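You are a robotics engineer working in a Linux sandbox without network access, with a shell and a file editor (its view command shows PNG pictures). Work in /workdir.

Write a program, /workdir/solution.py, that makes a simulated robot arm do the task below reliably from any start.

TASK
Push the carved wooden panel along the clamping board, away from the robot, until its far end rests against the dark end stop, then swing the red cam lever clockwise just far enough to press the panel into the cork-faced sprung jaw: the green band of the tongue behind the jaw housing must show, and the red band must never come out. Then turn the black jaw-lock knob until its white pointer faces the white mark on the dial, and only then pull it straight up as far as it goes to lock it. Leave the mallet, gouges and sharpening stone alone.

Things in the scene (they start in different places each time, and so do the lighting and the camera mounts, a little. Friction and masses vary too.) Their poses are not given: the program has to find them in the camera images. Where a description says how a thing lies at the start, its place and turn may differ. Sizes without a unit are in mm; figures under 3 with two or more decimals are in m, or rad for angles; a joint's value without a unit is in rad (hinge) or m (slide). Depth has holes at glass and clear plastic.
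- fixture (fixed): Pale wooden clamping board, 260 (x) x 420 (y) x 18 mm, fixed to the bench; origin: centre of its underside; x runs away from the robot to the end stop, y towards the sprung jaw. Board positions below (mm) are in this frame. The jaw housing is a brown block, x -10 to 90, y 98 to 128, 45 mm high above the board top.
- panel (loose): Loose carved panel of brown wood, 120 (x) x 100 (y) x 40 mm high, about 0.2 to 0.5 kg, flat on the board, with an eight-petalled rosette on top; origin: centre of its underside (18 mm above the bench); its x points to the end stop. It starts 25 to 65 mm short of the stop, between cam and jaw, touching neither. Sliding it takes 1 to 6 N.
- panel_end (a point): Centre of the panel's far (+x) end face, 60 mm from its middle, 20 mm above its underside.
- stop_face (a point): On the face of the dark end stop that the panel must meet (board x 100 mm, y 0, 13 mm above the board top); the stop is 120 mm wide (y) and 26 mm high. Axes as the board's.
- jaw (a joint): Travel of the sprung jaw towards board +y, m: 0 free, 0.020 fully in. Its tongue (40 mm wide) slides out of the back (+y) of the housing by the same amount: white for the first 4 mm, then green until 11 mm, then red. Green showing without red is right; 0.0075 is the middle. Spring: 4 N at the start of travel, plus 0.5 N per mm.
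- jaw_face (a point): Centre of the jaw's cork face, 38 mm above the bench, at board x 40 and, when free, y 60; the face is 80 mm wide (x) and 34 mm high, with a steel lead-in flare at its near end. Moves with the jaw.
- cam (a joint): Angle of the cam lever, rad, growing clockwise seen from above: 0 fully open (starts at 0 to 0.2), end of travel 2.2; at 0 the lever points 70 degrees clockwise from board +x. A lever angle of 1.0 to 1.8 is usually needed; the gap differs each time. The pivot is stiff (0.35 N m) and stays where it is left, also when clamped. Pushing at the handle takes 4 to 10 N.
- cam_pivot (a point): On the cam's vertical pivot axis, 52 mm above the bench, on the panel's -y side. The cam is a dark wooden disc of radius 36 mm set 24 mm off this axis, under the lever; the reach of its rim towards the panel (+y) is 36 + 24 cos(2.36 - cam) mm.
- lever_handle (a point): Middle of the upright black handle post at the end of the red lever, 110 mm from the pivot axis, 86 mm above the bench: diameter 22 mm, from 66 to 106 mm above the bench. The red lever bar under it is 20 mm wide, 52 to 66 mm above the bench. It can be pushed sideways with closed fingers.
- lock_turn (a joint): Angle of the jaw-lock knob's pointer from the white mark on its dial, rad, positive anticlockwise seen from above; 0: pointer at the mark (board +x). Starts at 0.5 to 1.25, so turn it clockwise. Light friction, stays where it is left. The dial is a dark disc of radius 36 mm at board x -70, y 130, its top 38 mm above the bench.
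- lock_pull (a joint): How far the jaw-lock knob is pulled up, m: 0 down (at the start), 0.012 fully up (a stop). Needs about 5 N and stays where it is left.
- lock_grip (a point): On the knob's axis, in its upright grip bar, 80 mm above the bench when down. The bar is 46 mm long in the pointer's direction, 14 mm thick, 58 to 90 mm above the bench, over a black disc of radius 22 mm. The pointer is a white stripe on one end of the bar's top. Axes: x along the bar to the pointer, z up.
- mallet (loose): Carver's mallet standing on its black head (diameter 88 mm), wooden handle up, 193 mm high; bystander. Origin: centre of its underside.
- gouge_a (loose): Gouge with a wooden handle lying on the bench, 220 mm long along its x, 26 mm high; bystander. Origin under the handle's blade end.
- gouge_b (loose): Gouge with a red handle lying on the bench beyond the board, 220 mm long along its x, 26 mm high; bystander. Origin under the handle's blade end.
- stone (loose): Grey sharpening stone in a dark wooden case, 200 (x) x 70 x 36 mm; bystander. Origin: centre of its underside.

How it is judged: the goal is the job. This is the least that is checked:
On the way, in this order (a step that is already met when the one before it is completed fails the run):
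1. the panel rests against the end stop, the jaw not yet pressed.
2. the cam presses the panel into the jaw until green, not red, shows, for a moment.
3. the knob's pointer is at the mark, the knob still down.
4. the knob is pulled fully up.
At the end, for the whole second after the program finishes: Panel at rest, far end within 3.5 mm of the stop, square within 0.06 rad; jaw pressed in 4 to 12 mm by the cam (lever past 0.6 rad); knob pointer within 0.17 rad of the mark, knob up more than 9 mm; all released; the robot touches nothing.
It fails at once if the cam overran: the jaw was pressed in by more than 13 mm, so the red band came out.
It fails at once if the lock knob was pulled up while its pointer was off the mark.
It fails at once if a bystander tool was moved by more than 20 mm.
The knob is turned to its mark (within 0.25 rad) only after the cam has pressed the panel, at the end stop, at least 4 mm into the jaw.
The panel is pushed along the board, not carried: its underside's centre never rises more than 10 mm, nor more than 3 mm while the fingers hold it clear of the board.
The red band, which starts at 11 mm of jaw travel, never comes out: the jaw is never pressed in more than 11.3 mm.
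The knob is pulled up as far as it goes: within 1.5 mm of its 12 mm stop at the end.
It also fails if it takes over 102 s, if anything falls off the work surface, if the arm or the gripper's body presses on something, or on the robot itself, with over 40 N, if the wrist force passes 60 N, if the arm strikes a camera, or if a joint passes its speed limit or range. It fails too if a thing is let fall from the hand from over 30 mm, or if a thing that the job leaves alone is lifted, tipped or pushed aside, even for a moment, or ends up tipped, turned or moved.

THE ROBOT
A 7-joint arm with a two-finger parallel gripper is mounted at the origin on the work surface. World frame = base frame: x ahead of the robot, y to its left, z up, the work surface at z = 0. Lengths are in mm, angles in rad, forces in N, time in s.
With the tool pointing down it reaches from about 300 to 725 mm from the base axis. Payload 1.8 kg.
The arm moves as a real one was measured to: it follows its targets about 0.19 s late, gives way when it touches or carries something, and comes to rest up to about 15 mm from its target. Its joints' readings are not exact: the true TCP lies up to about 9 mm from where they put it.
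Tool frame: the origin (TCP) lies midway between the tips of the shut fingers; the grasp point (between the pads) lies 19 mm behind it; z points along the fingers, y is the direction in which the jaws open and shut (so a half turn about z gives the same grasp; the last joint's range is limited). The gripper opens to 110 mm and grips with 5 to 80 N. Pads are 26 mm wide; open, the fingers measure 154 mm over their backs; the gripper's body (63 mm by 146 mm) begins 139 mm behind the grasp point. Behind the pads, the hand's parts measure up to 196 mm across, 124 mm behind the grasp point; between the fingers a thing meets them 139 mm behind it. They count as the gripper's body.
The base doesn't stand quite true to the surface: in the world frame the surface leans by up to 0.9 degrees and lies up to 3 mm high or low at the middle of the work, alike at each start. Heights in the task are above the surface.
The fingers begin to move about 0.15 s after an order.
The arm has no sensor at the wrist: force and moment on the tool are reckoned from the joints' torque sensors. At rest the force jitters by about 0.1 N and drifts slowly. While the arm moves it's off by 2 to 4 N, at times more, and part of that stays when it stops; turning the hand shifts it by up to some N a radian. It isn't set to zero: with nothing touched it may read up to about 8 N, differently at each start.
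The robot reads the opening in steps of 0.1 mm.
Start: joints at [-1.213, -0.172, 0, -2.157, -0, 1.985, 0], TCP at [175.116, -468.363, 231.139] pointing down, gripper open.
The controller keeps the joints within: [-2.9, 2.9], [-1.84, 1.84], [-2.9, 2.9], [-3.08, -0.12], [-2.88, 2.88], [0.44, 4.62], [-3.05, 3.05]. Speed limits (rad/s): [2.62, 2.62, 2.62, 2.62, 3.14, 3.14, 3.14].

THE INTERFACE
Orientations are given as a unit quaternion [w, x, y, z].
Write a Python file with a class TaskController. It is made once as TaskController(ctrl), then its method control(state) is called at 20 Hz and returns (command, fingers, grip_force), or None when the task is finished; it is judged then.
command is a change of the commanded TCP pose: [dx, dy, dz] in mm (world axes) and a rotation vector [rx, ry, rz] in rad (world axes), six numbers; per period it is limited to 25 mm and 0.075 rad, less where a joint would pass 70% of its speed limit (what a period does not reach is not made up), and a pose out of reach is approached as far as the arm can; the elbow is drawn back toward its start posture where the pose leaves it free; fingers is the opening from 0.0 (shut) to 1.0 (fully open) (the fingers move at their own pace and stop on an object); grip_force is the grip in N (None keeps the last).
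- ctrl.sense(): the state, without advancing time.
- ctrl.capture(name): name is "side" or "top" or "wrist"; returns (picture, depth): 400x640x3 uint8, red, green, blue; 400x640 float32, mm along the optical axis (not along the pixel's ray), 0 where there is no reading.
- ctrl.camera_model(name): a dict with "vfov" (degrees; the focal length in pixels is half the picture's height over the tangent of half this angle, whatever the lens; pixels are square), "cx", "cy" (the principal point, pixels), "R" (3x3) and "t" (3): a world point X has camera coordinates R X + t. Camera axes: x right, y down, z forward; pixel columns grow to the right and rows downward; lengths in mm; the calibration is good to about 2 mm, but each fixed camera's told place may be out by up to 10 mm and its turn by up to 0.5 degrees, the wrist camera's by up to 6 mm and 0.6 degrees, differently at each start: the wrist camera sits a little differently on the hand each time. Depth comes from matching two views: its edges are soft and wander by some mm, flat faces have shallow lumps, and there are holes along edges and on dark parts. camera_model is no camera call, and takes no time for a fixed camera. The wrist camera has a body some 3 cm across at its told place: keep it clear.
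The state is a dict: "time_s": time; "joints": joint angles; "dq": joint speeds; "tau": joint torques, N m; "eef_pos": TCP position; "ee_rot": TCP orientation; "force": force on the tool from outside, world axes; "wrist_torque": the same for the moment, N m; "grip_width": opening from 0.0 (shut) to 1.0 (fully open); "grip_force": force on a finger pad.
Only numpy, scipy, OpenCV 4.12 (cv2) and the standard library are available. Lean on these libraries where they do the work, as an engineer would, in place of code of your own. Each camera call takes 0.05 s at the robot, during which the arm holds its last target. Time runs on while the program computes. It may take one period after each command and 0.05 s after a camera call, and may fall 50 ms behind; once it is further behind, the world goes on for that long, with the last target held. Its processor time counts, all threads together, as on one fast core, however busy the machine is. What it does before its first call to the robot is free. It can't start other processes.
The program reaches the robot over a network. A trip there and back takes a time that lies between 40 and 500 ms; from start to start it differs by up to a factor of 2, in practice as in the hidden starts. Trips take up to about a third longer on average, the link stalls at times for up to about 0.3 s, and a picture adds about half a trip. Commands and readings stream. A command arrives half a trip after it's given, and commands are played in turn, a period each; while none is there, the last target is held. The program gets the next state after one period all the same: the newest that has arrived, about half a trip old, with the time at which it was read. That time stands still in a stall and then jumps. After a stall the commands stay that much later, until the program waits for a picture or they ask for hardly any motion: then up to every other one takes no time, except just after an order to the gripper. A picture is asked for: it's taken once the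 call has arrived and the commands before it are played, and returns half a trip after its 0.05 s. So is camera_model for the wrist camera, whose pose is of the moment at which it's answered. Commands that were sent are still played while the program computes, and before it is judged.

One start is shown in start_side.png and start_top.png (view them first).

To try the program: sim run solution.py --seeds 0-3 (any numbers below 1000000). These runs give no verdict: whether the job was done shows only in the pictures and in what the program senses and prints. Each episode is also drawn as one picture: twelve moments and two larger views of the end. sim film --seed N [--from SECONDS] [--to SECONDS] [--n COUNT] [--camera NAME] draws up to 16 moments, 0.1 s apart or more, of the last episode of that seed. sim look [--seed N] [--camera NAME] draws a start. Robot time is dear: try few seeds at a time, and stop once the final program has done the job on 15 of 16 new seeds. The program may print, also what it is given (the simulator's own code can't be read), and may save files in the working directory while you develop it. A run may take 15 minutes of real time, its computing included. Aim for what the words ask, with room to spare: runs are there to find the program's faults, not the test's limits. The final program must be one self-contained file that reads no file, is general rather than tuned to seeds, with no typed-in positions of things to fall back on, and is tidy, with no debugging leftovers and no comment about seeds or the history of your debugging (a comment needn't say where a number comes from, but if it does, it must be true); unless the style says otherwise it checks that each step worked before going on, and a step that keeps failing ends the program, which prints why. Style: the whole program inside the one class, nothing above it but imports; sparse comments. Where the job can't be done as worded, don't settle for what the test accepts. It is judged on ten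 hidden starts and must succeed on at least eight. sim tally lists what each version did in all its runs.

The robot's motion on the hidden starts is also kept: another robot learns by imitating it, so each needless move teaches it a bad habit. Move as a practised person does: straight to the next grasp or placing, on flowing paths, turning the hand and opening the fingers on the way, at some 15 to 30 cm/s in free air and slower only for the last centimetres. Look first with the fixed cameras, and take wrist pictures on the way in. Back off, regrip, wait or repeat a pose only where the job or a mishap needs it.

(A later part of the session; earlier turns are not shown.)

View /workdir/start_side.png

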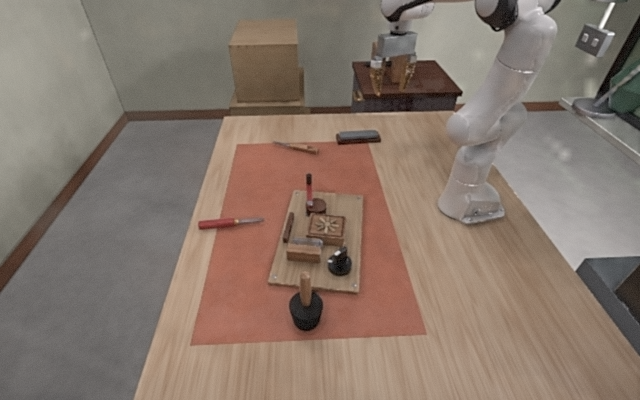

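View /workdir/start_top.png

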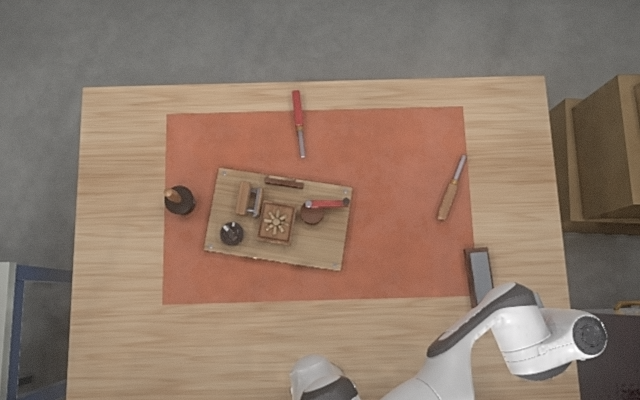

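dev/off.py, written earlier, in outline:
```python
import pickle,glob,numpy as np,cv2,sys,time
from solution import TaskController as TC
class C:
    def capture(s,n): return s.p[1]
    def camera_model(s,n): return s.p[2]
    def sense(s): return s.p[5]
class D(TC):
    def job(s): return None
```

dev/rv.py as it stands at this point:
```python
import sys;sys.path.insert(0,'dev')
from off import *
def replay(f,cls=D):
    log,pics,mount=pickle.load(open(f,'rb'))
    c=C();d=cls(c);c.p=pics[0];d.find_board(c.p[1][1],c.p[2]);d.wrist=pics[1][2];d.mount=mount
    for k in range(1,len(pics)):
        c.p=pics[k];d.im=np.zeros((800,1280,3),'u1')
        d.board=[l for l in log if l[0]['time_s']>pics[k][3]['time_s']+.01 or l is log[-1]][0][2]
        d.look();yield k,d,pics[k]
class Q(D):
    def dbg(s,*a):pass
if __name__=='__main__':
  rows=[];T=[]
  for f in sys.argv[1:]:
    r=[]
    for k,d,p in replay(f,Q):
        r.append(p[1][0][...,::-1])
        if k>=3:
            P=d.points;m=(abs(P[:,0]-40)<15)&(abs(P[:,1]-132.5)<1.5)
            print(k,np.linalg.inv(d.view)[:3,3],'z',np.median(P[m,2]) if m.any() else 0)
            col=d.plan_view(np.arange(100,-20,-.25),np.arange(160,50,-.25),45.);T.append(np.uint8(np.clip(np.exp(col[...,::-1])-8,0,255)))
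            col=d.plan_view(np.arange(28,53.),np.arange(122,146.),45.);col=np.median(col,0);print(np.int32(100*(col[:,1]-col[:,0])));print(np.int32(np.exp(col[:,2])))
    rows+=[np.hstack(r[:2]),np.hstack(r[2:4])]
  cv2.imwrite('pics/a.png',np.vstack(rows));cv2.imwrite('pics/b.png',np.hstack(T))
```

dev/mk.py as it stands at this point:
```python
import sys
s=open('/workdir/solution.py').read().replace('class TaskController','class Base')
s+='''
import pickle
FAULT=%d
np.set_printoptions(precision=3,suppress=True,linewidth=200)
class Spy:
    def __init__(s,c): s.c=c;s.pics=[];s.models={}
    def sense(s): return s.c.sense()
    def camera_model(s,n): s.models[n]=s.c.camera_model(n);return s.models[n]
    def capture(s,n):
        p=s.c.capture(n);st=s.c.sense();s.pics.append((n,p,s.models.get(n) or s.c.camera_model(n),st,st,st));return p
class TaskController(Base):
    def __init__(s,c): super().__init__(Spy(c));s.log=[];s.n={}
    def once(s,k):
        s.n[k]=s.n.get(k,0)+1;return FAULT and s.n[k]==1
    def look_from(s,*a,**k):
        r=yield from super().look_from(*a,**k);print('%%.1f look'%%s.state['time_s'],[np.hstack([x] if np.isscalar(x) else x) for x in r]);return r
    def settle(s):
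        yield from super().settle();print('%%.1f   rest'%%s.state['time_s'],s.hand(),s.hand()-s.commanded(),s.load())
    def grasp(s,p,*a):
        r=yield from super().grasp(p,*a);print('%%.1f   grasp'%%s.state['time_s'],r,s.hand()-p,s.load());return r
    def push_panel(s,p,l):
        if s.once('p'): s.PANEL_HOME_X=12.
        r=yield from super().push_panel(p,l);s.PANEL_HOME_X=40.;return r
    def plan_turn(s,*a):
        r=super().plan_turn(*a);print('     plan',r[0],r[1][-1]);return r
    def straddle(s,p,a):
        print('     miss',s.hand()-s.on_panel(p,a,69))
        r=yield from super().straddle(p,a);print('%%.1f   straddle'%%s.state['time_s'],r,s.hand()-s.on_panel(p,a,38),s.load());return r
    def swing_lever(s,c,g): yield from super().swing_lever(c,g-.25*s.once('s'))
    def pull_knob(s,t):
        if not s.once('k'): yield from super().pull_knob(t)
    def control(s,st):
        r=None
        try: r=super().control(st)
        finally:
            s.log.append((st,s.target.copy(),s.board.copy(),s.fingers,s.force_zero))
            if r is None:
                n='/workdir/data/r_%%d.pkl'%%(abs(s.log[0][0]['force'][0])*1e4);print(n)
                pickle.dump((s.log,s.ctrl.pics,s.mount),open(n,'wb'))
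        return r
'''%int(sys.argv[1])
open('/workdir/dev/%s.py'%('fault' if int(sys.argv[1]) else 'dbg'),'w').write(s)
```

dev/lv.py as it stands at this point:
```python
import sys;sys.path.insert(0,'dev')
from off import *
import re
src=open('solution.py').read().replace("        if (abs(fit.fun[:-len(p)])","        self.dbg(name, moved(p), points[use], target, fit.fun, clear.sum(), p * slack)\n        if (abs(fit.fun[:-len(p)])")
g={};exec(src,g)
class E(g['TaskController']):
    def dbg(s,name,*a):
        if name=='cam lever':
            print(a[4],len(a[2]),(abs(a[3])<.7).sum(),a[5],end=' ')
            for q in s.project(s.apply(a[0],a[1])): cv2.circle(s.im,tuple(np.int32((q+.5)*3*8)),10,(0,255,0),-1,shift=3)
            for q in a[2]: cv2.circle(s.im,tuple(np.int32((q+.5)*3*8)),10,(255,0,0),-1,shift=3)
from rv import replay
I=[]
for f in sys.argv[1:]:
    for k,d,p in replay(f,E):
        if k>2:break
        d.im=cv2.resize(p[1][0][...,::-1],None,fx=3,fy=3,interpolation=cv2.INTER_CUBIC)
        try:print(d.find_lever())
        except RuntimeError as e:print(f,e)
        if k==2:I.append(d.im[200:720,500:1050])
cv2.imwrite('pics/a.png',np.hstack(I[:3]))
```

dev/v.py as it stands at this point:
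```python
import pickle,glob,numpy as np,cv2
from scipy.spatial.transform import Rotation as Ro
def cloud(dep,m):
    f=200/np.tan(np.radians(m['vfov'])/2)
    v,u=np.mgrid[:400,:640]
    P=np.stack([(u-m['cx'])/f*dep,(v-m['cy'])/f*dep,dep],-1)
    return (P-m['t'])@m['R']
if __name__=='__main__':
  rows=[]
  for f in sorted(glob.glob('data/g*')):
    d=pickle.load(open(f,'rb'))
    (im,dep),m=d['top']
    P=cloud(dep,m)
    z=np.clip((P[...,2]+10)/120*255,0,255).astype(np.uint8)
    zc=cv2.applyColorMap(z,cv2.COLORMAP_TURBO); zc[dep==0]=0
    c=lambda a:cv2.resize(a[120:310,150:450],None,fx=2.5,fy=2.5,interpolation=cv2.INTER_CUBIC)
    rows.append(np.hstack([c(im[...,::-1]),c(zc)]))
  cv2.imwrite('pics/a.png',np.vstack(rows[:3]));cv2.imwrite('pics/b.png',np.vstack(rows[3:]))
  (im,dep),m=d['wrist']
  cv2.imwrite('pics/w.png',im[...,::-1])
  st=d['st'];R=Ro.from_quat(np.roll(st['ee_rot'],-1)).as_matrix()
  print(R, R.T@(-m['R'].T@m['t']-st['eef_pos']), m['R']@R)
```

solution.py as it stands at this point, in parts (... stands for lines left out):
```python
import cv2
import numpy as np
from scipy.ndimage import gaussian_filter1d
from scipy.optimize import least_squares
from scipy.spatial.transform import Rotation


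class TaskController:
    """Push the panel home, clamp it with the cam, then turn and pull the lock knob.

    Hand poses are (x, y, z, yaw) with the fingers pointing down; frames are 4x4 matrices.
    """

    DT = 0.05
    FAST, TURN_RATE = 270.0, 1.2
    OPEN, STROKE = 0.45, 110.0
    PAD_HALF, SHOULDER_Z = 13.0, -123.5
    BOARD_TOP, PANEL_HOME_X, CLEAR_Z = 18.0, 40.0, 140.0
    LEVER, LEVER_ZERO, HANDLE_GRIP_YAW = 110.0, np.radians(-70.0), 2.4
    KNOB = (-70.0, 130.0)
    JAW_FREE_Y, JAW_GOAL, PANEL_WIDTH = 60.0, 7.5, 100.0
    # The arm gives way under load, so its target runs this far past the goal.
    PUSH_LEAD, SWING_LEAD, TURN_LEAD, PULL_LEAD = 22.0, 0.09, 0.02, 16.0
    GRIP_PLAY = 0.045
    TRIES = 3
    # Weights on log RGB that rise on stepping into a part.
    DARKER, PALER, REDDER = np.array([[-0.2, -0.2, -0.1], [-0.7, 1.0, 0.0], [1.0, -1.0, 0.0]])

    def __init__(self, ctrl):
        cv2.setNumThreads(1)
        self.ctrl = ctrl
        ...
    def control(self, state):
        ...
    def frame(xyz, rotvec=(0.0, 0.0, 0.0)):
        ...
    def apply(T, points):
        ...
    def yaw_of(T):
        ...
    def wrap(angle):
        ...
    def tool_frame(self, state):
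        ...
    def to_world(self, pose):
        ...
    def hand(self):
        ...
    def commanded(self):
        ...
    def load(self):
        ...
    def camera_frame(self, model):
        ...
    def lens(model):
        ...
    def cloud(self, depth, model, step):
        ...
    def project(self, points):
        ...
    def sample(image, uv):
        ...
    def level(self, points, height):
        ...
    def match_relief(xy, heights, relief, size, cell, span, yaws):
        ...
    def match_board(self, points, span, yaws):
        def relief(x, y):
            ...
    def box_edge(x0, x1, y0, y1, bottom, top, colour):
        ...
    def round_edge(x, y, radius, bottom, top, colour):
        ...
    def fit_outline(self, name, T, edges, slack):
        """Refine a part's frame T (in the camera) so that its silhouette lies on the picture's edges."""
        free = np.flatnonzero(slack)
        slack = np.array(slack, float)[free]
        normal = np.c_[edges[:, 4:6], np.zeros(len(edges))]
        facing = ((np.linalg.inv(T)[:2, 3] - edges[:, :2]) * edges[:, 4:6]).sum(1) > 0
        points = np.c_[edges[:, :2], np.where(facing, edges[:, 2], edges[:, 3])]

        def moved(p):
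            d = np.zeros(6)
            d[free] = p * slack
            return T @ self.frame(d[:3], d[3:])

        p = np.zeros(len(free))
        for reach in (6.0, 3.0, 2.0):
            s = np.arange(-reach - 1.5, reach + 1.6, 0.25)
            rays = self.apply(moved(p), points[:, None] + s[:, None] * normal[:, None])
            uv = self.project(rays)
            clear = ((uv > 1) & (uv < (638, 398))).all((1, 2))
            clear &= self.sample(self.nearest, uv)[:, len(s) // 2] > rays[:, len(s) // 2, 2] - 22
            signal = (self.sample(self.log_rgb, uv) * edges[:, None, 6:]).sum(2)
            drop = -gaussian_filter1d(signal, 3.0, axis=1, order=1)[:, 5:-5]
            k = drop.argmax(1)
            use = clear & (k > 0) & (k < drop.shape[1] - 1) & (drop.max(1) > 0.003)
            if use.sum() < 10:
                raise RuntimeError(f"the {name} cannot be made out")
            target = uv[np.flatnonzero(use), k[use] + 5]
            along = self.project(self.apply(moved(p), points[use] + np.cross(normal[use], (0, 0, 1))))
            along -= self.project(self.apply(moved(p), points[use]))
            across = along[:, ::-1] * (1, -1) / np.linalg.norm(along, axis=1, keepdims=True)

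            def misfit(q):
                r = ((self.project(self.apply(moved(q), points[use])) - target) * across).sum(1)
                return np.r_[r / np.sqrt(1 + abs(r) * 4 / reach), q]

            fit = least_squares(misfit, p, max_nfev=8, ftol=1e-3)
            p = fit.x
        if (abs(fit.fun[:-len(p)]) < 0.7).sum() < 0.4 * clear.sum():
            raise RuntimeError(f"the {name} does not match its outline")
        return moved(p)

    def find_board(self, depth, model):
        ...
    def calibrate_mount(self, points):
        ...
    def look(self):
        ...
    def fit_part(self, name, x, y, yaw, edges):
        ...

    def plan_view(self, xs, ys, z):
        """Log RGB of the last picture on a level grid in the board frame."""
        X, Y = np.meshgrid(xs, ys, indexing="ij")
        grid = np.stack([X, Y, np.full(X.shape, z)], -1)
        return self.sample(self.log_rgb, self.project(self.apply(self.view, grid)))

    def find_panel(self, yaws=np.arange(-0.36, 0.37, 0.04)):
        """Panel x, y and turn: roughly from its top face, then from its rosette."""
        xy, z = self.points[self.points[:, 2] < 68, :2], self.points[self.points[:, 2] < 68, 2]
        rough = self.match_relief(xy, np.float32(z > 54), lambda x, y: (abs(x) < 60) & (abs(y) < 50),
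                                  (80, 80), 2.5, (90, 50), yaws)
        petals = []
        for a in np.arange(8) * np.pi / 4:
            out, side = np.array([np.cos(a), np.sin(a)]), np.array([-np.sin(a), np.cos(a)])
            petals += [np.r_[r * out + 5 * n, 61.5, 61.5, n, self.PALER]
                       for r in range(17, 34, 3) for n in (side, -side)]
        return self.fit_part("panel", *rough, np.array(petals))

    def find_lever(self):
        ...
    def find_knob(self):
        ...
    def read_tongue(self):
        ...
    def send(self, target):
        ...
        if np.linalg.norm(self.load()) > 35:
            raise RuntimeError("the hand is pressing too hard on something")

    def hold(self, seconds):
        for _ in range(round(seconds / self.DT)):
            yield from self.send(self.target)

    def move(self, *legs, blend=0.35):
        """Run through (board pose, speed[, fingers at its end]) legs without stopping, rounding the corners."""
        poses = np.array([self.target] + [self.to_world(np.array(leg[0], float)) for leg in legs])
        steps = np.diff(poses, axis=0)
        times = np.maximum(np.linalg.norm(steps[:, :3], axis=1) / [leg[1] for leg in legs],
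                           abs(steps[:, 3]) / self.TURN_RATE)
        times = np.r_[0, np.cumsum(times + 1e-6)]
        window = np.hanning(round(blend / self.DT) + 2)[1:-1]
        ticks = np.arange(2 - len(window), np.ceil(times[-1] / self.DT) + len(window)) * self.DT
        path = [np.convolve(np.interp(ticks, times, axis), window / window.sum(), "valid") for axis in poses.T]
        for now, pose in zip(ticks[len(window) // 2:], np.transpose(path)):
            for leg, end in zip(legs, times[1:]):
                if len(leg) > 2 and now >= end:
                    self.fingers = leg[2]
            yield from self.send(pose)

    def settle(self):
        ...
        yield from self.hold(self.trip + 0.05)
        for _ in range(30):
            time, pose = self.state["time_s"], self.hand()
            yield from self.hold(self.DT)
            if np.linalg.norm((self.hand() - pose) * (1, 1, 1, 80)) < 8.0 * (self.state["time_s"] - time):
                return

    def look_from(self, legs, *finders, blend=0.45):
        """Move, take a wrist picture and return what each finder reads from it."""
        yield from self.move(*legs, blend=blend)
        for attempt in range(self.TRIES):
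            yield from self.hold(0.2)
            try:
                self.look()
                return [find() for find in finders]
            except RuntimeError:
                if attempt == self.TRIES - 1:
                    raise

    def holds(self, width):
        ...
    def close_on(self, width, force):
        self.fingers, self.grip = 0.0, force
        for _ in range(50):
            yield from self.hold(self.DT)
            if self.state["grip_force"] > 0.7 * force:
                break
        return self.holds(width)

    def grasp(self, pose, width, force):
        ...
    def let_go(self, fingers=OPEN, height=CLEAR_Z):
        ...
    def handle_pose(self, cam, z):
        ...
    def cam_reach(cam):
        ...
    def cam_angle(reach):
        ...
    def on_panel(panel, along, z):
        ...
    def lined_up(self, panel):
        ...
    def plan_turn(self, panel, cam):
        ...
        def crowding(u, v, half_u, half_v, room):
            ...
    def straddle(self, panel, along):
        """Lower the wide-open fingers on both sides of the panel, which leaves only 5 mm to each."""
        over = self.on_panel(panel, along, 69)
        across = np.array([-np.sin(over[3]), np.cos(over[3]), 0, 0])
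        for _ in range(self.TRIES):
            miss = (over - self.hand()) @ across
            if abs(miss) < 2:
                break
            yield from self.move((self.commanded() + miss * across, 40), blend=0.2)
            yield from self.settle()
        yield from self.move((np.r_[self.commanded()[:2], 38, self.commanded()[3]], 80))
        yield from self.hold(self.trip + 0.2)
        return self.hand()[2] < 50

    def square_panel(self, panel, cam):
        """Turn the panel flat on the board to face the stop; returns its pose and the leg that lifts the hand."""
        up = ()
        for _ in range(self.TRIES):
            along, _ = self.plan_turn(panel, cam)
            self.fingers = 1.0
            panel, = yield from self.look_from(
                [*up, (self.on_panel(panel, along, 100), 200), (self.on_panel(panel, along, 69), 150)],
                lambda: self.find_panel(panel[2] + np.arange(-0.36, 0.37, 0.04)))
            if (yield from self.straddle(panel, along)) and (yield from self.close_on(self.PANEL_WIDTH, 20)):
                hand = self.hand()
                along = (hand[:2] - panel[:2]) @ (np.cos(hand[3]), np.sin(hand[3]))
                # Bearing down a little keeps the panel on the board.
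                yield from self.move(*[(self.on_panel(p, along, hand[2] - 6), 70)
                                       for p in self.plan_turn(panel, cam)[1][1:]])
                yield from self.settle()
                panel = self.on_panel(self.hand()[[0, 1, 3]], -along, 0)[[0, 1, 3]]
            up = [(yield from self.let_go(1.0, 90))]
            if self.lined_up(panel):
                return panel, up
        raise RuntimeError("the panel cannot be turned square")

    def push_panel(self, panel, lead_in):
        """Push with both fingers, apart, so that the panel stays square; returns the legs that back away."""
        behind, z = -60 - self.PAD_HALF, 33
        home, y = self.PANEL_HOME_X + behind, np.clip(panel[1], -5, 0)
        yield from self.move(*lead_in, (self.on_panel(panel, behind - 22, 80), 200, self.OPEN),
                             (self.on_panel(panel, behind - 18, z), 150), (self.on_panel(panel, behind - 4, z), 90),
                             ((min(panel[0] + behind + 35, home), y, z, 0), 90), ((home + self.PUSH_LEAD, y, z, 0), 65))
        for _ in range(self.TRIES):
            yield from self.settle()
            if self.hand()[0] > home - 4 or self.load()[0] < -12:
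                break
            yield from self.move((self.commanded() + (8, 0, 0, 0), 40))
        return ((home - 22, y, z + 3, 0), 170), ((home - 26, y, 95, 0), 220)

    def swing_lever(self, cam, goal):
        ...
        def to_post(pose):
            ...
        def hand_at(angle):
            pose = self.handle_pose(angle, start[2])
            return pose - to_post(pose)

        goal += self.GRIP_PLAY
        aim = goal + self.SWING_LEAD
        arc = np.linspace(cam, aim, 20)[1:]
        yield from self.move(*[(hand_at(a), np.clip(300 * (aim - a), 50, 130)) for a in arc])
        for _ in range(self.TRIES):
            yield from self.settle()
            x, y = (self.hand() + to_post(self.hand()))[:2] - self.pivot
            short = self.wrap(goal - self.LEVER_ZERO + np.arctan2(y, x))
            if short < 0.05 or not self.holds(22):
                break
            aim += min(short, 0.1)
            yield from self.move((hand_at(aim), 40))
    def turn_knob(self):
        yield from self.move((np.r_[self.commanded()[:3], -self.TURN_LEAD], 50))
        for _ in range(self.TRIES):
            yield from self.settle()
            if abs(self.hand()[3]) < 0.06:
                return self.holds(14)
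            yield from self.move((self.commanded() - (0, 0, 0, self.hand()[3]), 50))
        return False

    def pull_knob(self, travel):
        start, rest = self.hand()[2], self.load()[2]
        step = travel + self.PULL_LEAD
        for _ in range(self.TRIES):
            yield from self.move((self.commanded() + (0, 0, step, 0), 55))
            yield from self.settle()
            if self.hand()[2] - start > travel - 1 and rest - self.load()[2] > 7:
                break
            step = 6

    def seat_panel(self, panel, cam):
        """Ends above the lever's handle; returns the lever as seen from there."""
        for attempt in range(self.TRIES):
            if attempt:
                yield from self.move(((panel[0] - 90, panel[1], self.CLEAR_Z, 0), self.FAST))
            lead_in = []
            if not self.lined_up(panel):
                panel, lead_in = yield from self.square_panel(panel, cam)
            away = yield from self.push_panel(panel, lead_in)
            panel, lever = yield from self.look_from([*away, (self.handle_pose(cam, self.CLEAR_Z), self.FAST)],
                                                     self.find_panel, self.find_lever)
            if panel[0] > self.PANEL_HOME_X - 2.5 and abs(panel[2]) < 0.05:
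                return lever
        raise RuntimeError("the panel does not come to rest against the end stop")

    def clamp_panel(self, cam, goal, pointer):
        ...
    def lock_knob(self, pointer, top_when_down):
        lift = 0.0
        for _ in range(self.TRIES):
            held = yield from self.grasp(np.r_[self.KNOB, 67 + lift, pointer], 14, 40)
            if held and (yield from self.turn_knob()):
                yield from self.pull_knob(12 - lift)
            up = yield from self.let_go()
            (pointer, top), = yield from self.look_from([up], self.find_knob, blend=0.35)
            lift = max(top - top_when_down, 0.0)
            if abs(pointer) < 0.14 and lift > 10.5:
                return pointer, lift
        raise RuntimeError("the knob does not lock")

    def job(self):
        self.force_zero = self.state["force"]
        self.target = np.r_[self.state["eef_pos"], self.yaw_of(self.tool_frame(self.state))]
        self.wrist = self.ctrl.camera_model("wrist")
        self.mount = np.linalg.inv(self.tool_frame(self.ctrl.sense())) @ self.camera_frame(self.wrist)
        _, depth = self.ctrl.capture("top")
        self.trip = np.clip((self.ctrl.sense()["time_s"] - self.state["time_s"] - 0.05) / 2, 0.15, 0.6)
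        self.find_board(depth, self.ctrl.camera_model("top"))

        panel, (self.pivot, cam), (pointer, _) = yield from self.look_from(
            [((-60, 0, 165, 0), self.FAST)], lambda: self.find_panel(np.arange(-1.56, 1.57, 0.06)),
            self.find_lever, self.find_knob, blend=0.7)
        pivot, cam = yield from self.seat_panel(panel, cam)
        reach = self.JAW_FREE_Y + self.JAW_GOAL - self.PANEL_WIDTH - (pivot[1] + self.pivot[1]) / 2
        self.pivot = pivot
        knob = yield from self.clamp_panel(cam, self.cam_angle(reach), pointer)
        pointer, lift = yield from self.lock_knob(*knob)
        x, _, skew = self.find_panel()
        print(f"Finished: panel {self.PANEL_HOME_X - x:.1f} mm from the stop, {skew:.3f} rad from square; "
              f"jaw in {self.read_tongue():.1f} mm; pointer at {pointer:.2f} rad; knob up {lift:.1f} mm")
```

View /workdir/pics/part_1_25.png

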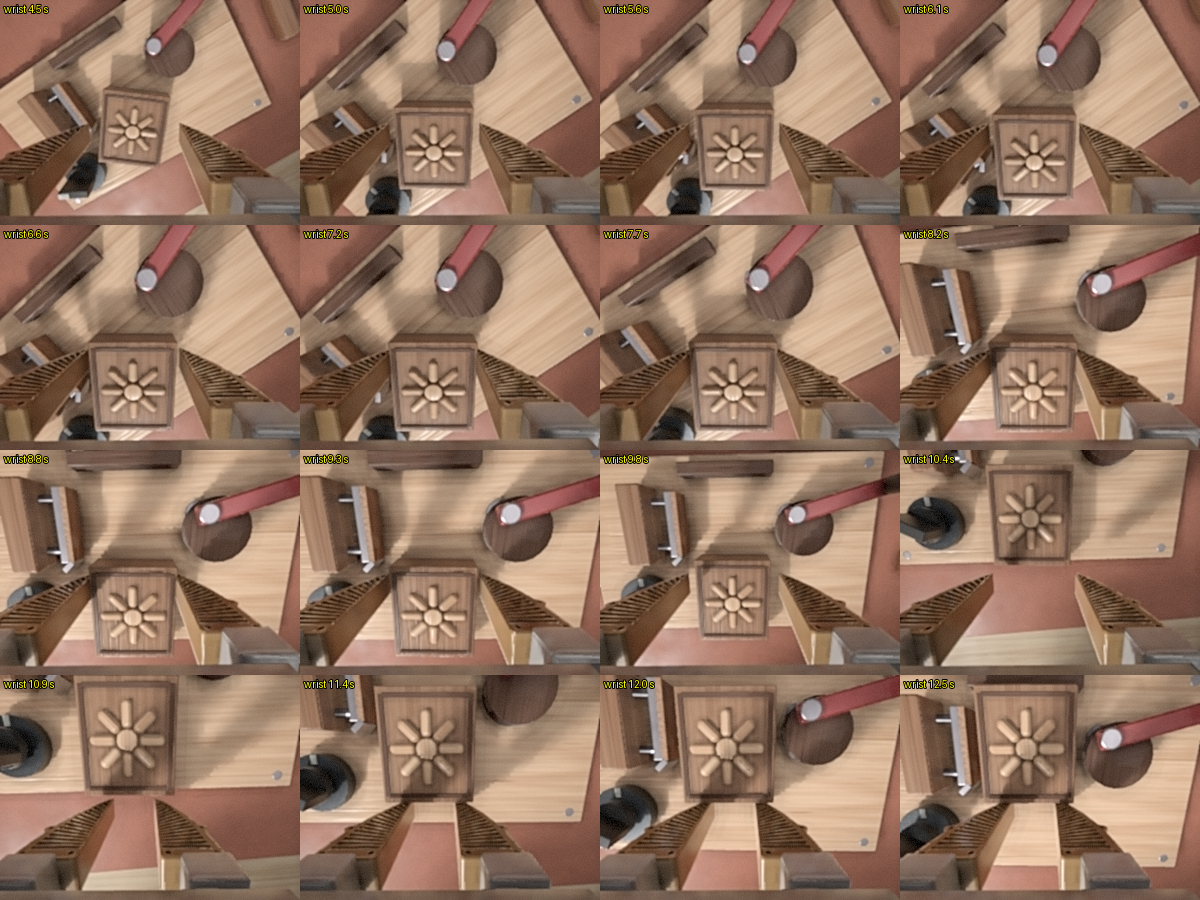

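```bash
cd /workdir; python3 - <<'E'
s=open('solution.py').read()
def rep(a,b):
    global s
    assert a in s,a
    s=s.replace(a,b)
rep('''    def look_from(''','''    def nudge(self, pose):
        """A short correction, with time for it to begin to show in the readings."""
        yield from self.move((pose, 40), blend=0.25)
        yield from self.hold(0.4)

    def look_from(''')
rep("yield from self.move((self.commanded() + miss * across, 40), blend=0.2)","yield from self.nudge(self.commanded() + miss * across)")
rep("yield from self.move((self.commanded() + (8, 0, 0, 0), 40))","yield from self.nudge(self.commanded() + (8, 0, 0, 0))")
rep("yield from self.move((hand_at(aim), 40))","yield from self.nudge(hand_at(aim))")
rep("yield from self.move((self.commanded() - (0, 0, 0, self.hand()[3]), 50))","yield from self.nudge(self.commanded() - (0, 0, 0, self.hand()[3]))")
rep('''        yield from self.hold(self.trip + 0.2)
        return self.hand()[2] < 50
''','''        return (yield from self.wait_for(lambda: self.hand()[2] < 48, self.trip + 0.9))
''')
rep('''        for _ in range(50):
            yield from self.hold(self.DT)
            if self.state["grip_force"] > 0.7 * force:
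                break
''','''        yield from self.wait_for(lambda: self.state["grip_force"] > 0.7 * force, 2.5)
''')
rep('''    def move(self''','''    def wait_for(self, condition, seconds):
        for _ in range(round(seconds / self.DT)):
            yield from self.hold(self.DT)
            if condition():
                return True
        return False

    def move(self''')
i=s.index("    def pull_knob");j=s.index("    def seat_panel")
s=s[:i]+'''    def pull_knob(self, travel):
        start, rest = self.hand()[2], self.load()[2]
        yield from self.move((self.commanded() + (0, 0, travel + self.PULL_LEAD, 0), 55))
        for _ in range(self.TRIES):
            yield from self.settle()
            if self.hand()[2] - start > travel - 1 and rest - self.load()[2] > 6:
                return True
            yield from self.nudge(self.commanded() + (0, 0, 6, 0))
        return False

'''+s[j:]
rep('''            if held and (yield from self.turn_knob()):
                yield from self.pull_knob(12 - lift)
''','''            pulled = held and (yield from self.turn_knob()) and (yield from self.pull_knob(12 - lift))
''')
rep("abs(pointer) < 0.14 and lift > 10.5","abs(pointer) < 0.14 and lift > (9.5 if pulled else 11)")
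rep("    GRIP_PLAY = 0.045\n","    GRIP_PLAY = 0.045  # how far the lever trails the angle reckoned from the hand\n")
rep('''        xy, z = self.points[self.points[:, 2] < 68, :2], self.points[self.points[:, 2] < 68, 2]
        rough = self.match_relief(xy, np.float32(z > 54), lambda x, y: (abs(x) < 60) & (abs(y) < 50),''','''        low = self.points[self.points[:, 2] < 68]
        rough = self.match_relief(low[:, :2], np.float32(low[:, 2] > 54), lambda x, y: (abs(x) < 60) & (abs(y) < 50),''')
rep("def find_panel(self, yaws=np.arange(-0.36, 0.37, 0.04)):","def find_panel(self, yaw=0.0, spread=0.36):")
rep("(90, 50), yaws)","(90, 50), yaw + np.arange(-spread, spread + 0.01, 0.06))")
rep("self.find_panel(panel[2] + np.arange(-0.36, 0.37, 0.04))","self.find_panel(panel[2])")
rep("self.find_panel(np.arange(-1.56, 1.57, 0.06))","self.find_panel(spread=1.56)")
rep('"""Push the panel home, clamp it with the cam, then turn and pull the lock knob.','"""Square the panel if need be, push it home, clamp it with the cam, then turn and pull the lock knob.')
open('solution.py','w').write(s)
s=open('dev/mk.py').read()
rep("        if not s.once('k'): yield from super().pull_knob(t)","        if not s.once('k'): return (yield from super().pull_knob(t))")
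open('dev/mk.py','w').write(s)
E
python3 dev/mk.py 0; python3 dev/mk.py 1; sim run dev/fault.py --seeds 19; sim run dev/dbg.py --seeds 53,66,43
```

```text
seed 19: ran (45.72 s, 0.49 s of it while the program computed)
  peaks (forces smoothed over 0.04 s; joint_speed as a share of its limit): {'wrist_N': 8.49, 'joint_speed': 0.52}
  printed:
    4.2 look [array([-37.573, -17.83 ,   1.001]), array([ 49.744, -80.167,   0.079]), array([ 1.02 , 90.575])]
         plan 25 [-65.  -3.   0.]
    6.3 look [array([-37.421, -18.141,   0.999])]
         miss [-1.247 -2.868 -1.386 -0.023]
    7.2   straddle True [ 1.87  -1.85   7.199 -0.022] [-0.446 -0.965  0.124]
         plan 25 [-65.  -3.   0.]
    9.2   rest [-35.493  -0.92   40.032   0.028] [5.566 2.08  7.513 0.028] [-2.374  1.012  5.025]
    13.0   rest [-38.513   0.063  33.225  -0.009] [ 0.487  1.663  0.225 -0.009] [-2.463  1.579  0.442]
    15.6 look [array([34.869, -0.856, -0.018]), array([ 50.175, -80.235,   0.073])]
    18.8   rest [-31.837   1.209  33.129  -0.009] [-20.837   2.065   0.129  -0.009] [-8.679  1.292  3.152]
    21.1 look [array([39.561, -1.321, -0.005]), array([ 50.193, -80.237,   0.073])]
    22.4   grasp True [-1.6   -0.673 -1.231 -0.009] [-1.16  -1.328  1.471]
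    24.5   rest [ -24.479 -161.797   74.586    0.011] [ 8.16  -7.693 -3.414  0.016] [ 3.189 -2.896 -2.036]
    27.1 look [array([0.]), array([ 0.94 , 91.035])]
    29.1 look [array([ 50.07 , -79.801,   1.089])]
    30.4   grasp True [-0.607 -0.985 -0.367 -0.009] [-2.444 -4.737  2.224]
    31.7   rest [ -42.237 -142.266   77.231   -0.235] [  5.602 -11.225  -0.769   0.021] [-0.165 -4.351  1.448]
    34.3 look [array([7.25]), array([ 0.96 , 90.759])]
    35.5   grasp True [-2.317  1.198 -1.088  0.007] [-4.065  2.777  3.544]
    37.2   rest [-72.34  131.284  66.017   0.007] [-2.34   1.284 -0.983  0.027] [-1.905  0.556  1.975]
    38.5 look [array([ 0.04, 90.94])]
    39.8   grasp True [-1.608  1.076 -0.652 -0.012] [-0.69  -0.569 -1.064]
    40.5   rest [-71.568 130.998  66.526   0.002] [-1.568  0.998 -0.656  0.022] [-0.163  0.217 -1.466]
    41.6   rest [-71.646 130.891  78.871  -0.003] [ -1.646   0.891 -16.129   0.017] [-0.273  0.613 -7.385]
    42.7   rest [-71.604 130.933  78.893  -0.003] [ -1.604   0.933 -22.107   0.017] [-0.805  1.042 -9.495]
    44.2 look [array([  0.04, 102.64])]
    Finished: panel 0.6 mm from the stop, 0.001 rad from square; jaw in 8.0 mm; pointer at 0.04 rad; knob up 11.9 mm
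    /workdir/data/r_18386.pkl
seed 19 drawn, picture: /workdir/pics/film_125_19.png
1 run
seed 53: ran (23.44 s, 0.36 s of it while the program computed)
  peaks (forces smoothed over 0.04 s; joint_speed as a share of its limit): {'wrist_N': 10.66, 'joint_speed': 0.48}
  printed:
    4.1 look [array([-21.492,  -7.133,   0.197]), array([ 50.112, -80.927,   0.118]), array([ 1.02, 90.26])]
    7.0   rest [-32.8    -4.003  33.215   0.006] [-21.8     0.997   0.215   0.006] [-9.581 -1.438  5.56 ]
    9.5 look [array([39.517, -7.22 ,  0.002]), array([ 49.72 , -80.647,   0.111])]
    10.9   grasp True [-1.592 -0.631 -0.717 -0.011] [0.105 1.714 0.729]
    13.2   rest [ -43.104 -138.554   74.445   -0.262] [ 7.108 -9.623 -3.555  0.022] [ 0.401 -1.318 -2.671]
    16.0 look [array([7.75]), array([ 0.98 , 90.704])]
    17.4   grasp True [-2.785 -0.117 -0.317  0.009] [-3.061 -0.395  4.073]
    19.1   rest [-73.955 132.705  66.724   0.003] [-3.955  2.705 -0.276  0.023] [-9.101  3.949  7.09 ]
    20.4   rest [-74.326 132.482  79.126  -0.007] [ -4.326   2.482 -15.874   0.013] [-3.396  3.936 -7.16 ]
    22.0 look [array([  0.   , 102.579])]
    Finished: panel 0.4 mm from the stop, -0.004 rad from square; jaw in 8.0 mm; pointer at 0.00 rad; knob up 11.9 mm
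    /workdir/data/r_47374.pkl
seed 66: ran (27.85 s, 0.42 s of it while the program computed)
  peaks (forces smoothed over 0.04 s; joint_speed as a share of its limit): {'wrist_N': 10.55, 'joint_speed': 0.48}
  printed:
    4.0 look [array([-46.128,   3.953,  -0.214]), array([ 50.347, -79.765,   0.031]), array([ 1.08 , 90.244])]
         plan -5 [-50.  -3.  -0.]
    5.7 look [array([-46.038,   4.071,  -0.217])]
         miss [-1.824 -1.525 -1.751  0.007]
    6.6   straddle True [-0.981 -2.526  7.829  0.006] [-0.678  0.91  -0.749]
         plan -10 [-50.  -3.  -0.]
    8.1   rest [-50.96    0.009  38.751  -0.03 ] [ 4.976  3.009  5.838 -0.03 ] [-0.81   2.513  5.052]
    11.6   rest [-32.821   1.65   34.204  -0.012] [-21.821   1.817   1.204  -0.012] [-9.187  1.53   4.006]
    14.2 look [array([39.702,  2.036, -0.013]), array([ 50.037, -78.981,   0.02 ])]
    15.4   grasp True [-1.541  0.024 -1.108 -0.011] [-0.066  0.371 -2.237]
    17.7   rest [ -37.339 -143.356   73.918   -0.192] [ 8.38  -9.326 -4.082  0.024] [ 2.281 -2.489 -1.703]
    20.5 look [array([7.75]), array([ 1.04 , 90.743])]
    21.8   grasp True [-1.785  1.041 -0.663  0.008] [-1.248 -1.279  4.629]
    23.5   rest [-73.015 133.776  66.385  -0.001] [-3.015  3.776 -0.615  0.019] [-4.541 -1.715  5.101]
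    24.8   rest [-73.375 133.468  78.799  -0.008] [ -3.375   3.468 -16.201   0.012] [-1.229  0.99  -8.279]
    26.4 look [array([  0.02 , 102.514])]
    Finished: panel 0.5 mm from the stop, -0.004 rad from square; jaw in 8.0 mm; pointer at 0.02 rad; knob up 11.8 mm
    /workdir/data/r_21695.pkl
seed 43: ran (29.67 s, 0.46 s of it while the program computed)
  peaks (forces smoothed over 0.04 s; joint_speed as a share of its limit): {'wrist_N': 10.96, 'joint_speed': 0.45}
  printed:
    3.6 look [array([-32.198,   2.236,  -0.729]), array([ 50.01 , -83.916,   0.054]), array([ 0.72 , 90.152])]
         plan 30 [-70.  -3.  -0.]
    5.5 look [array([-32.565,   2.063,  -0.725])]
         miss [-5.688  0.193 -3.024  0.001]
    6.6   rest [-12.742 -16.257  67.477  -0.723] [-3.544  2.827  0.313  0.008] [ 0.575  0.255 -1.18 ]
    7.4   straddle True [0.253 0.726 9.993 0.001] [ 0.494  0.319 -0.354]
         plan 30 [-70.  -3.  -0.]
    9.7   rest [-36.081  -5.551  38.335  -0.028] [ 4.679 -2.551  5.874 -0.028] [-1.537  0.362  3.648]
    13.7   rest [-33.923  -7.638  33.875   0.006] [-22.923  -2.92    0.875   0.006] [-8.367 -0.728  4.058]
    16.2 look [array([39.53 , -3.672,  0.002]), array([ 49.472, -80.542,   0.047])]
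    17.6   grasp True [-3.37   0.971 -1.613 -0.011] [-5.746  2.721  5.128]
    20.1   rest [ -48.786 -131.534   73.406   -0.333] [ 4.177 -9.716 -4.594  0.022] [ 0.623 -4.449 -3.353]
    22.8 look [array([5.25]), array([ 0.7  , 90.541])]
    24.1   grasp True [-3.393  1.153 -0.238  0.012] [-1.661 -4.25  -1.086]
    25.4   rest [-73.919 133.282  66.756   0.004] [-3.919  3.282 -0.244  0.024] [-5.645  2.369  4.76 ]
    26.7   rest [-74.369 133.083  79.107  -0.005] [ -4.369   3.083 -15.893   0.015] [-2.374  2.059 -9.178]
    28.2 look [array([  0.02 , 102.582])]
    Finished: panel -0.1 mm from the stop, 0.003 rad from square; jaw in 0.0 mm; pointer at 0.02 rad; knob up 12.0 mm
    /workdir/data/r_22648.pkl
seed 43 drawn, picture: /workdir/pics/film_128_43.png
seed 53 drawn, picture: /workdir/pics/film_128_53.png
seed 66 drawn, picture: /workdir/pics/film_128_66.png
3 run
```

```bash
cd /workdir; cat > dev/bv.py <<'E'
import sys;sys.path.insert(0,'dev')
from off import *
src=open('solution.py').read().replace("        if (abs(fit.fun[:-len(p)])","        self.dbg(name, moved(p), points[use], target, fit.fun, clear.sum(), p * slack)\n        if (abs(fit.fun[:-len(p)])")
g={};exec(src,g)
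class E(g['TaskController']):
    def dbg(s,name,*a):
        if name=='board':
            print('  ',a[4],len(a[2]),(abs(a[3])<.7).sum(),a[5],end=' ')
            for q in s.project(s.apply(a[0],a[1])): cv2.circle(s.im,tuple(np.int32((q+.5)*2*8)),10,(0,255,0),-1,shift=3)
            for q in a[2]: cv2.circle(s.im,tuple(np.int32((q+.5)*2*8)),10,(255,0,0),-1,shift=3)
from rv import replay
I=[]
for f in sys.argv[1:]:
    print(f)
    for k,d,p in replay(f,E):
        im=cv2.resize(p[1][0][...,::-1],None,fx=2,fy=2,interpolation=cv2.INTER_CUBIC);m=d.im.any(2);im[m]=d.im[m];I.append(im[:560])
        try:print(k,d.find_lever(),d.read_tongue())
        except RuntimeError as e:print(k,e,d.read_tongue())
cv2.imwrite('pics/a.png',np.vstack([I[0],I[2],I[4]]))
E
python3 dev/bv.py data/r_22648.pkl data/r_21695.pkl
```

View /workdir/pics/a.png

```text
data/r_22648.pkl
   285 272 259 [ 1.508 -1.87  -2.11   0.001  0.    -0.   ] 1 (array([ 49.996, -83.916]), np.float64(0.05339033295443407)) 0.0
   250 246 203 [ 1.644  2.093 -1.938 -0.     0.    -0.   ] 2 the cam lever does not match its outline 0.0
   134 133 130 [ 1.605  5.949 -0.947 -0.    -0.    -0.   ] 3 (array([ 49.455, -84.148]), np.float64(0.047188526139833264)) 0.0
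   289 278 267 [-1.896 -1.5   -1.999 -0.001 -0.001 -0.   ] 4 (array([ 49.523, -82.568]), np.float64(1.3300717748696016)) 5.25
   210 203 190 [-2.047 -1.587 -1.95   0.    -0.    -0.   ] 5 (array([ 49.473, -82.942]), np.float64(1.4421125148726297)) 0.0
data/r_21695.pkl
   270 264 253 [ 1.597 -1.097 -4.487  0.     0.    -0.   ] 1 (array([ 50.314, -79.796]), np.float64(0.031142896153494526)) 0.0
   220 212 168 [ 1.821 -0.797 -3.698  0.001  0.    -0.   ] 2 (array([ 50.27 , -79.454]), np.float64(0.08452948852960018)) 0.0
   144 134 124 [ 1.327  2.701 -3.363  0.    -0.    -0.001] 3 (array([ 49.984, -79.009]), np.float64(0.019893053046593057)) 0.0
   343 331 319 [-2.317 -0.958 -4.093 -0.001 -0.    -0.   ] 4 (array([ 49.162, -77.485]), np.float64(1.100166299502063)) 7.75
   217 213 202 [-1.997 -0.733 -3.816  0.    -0.001 -0.   ] 5 (array([ 49.494, -78.084]), np.float64(1.2346812822577782)) 8.0
```

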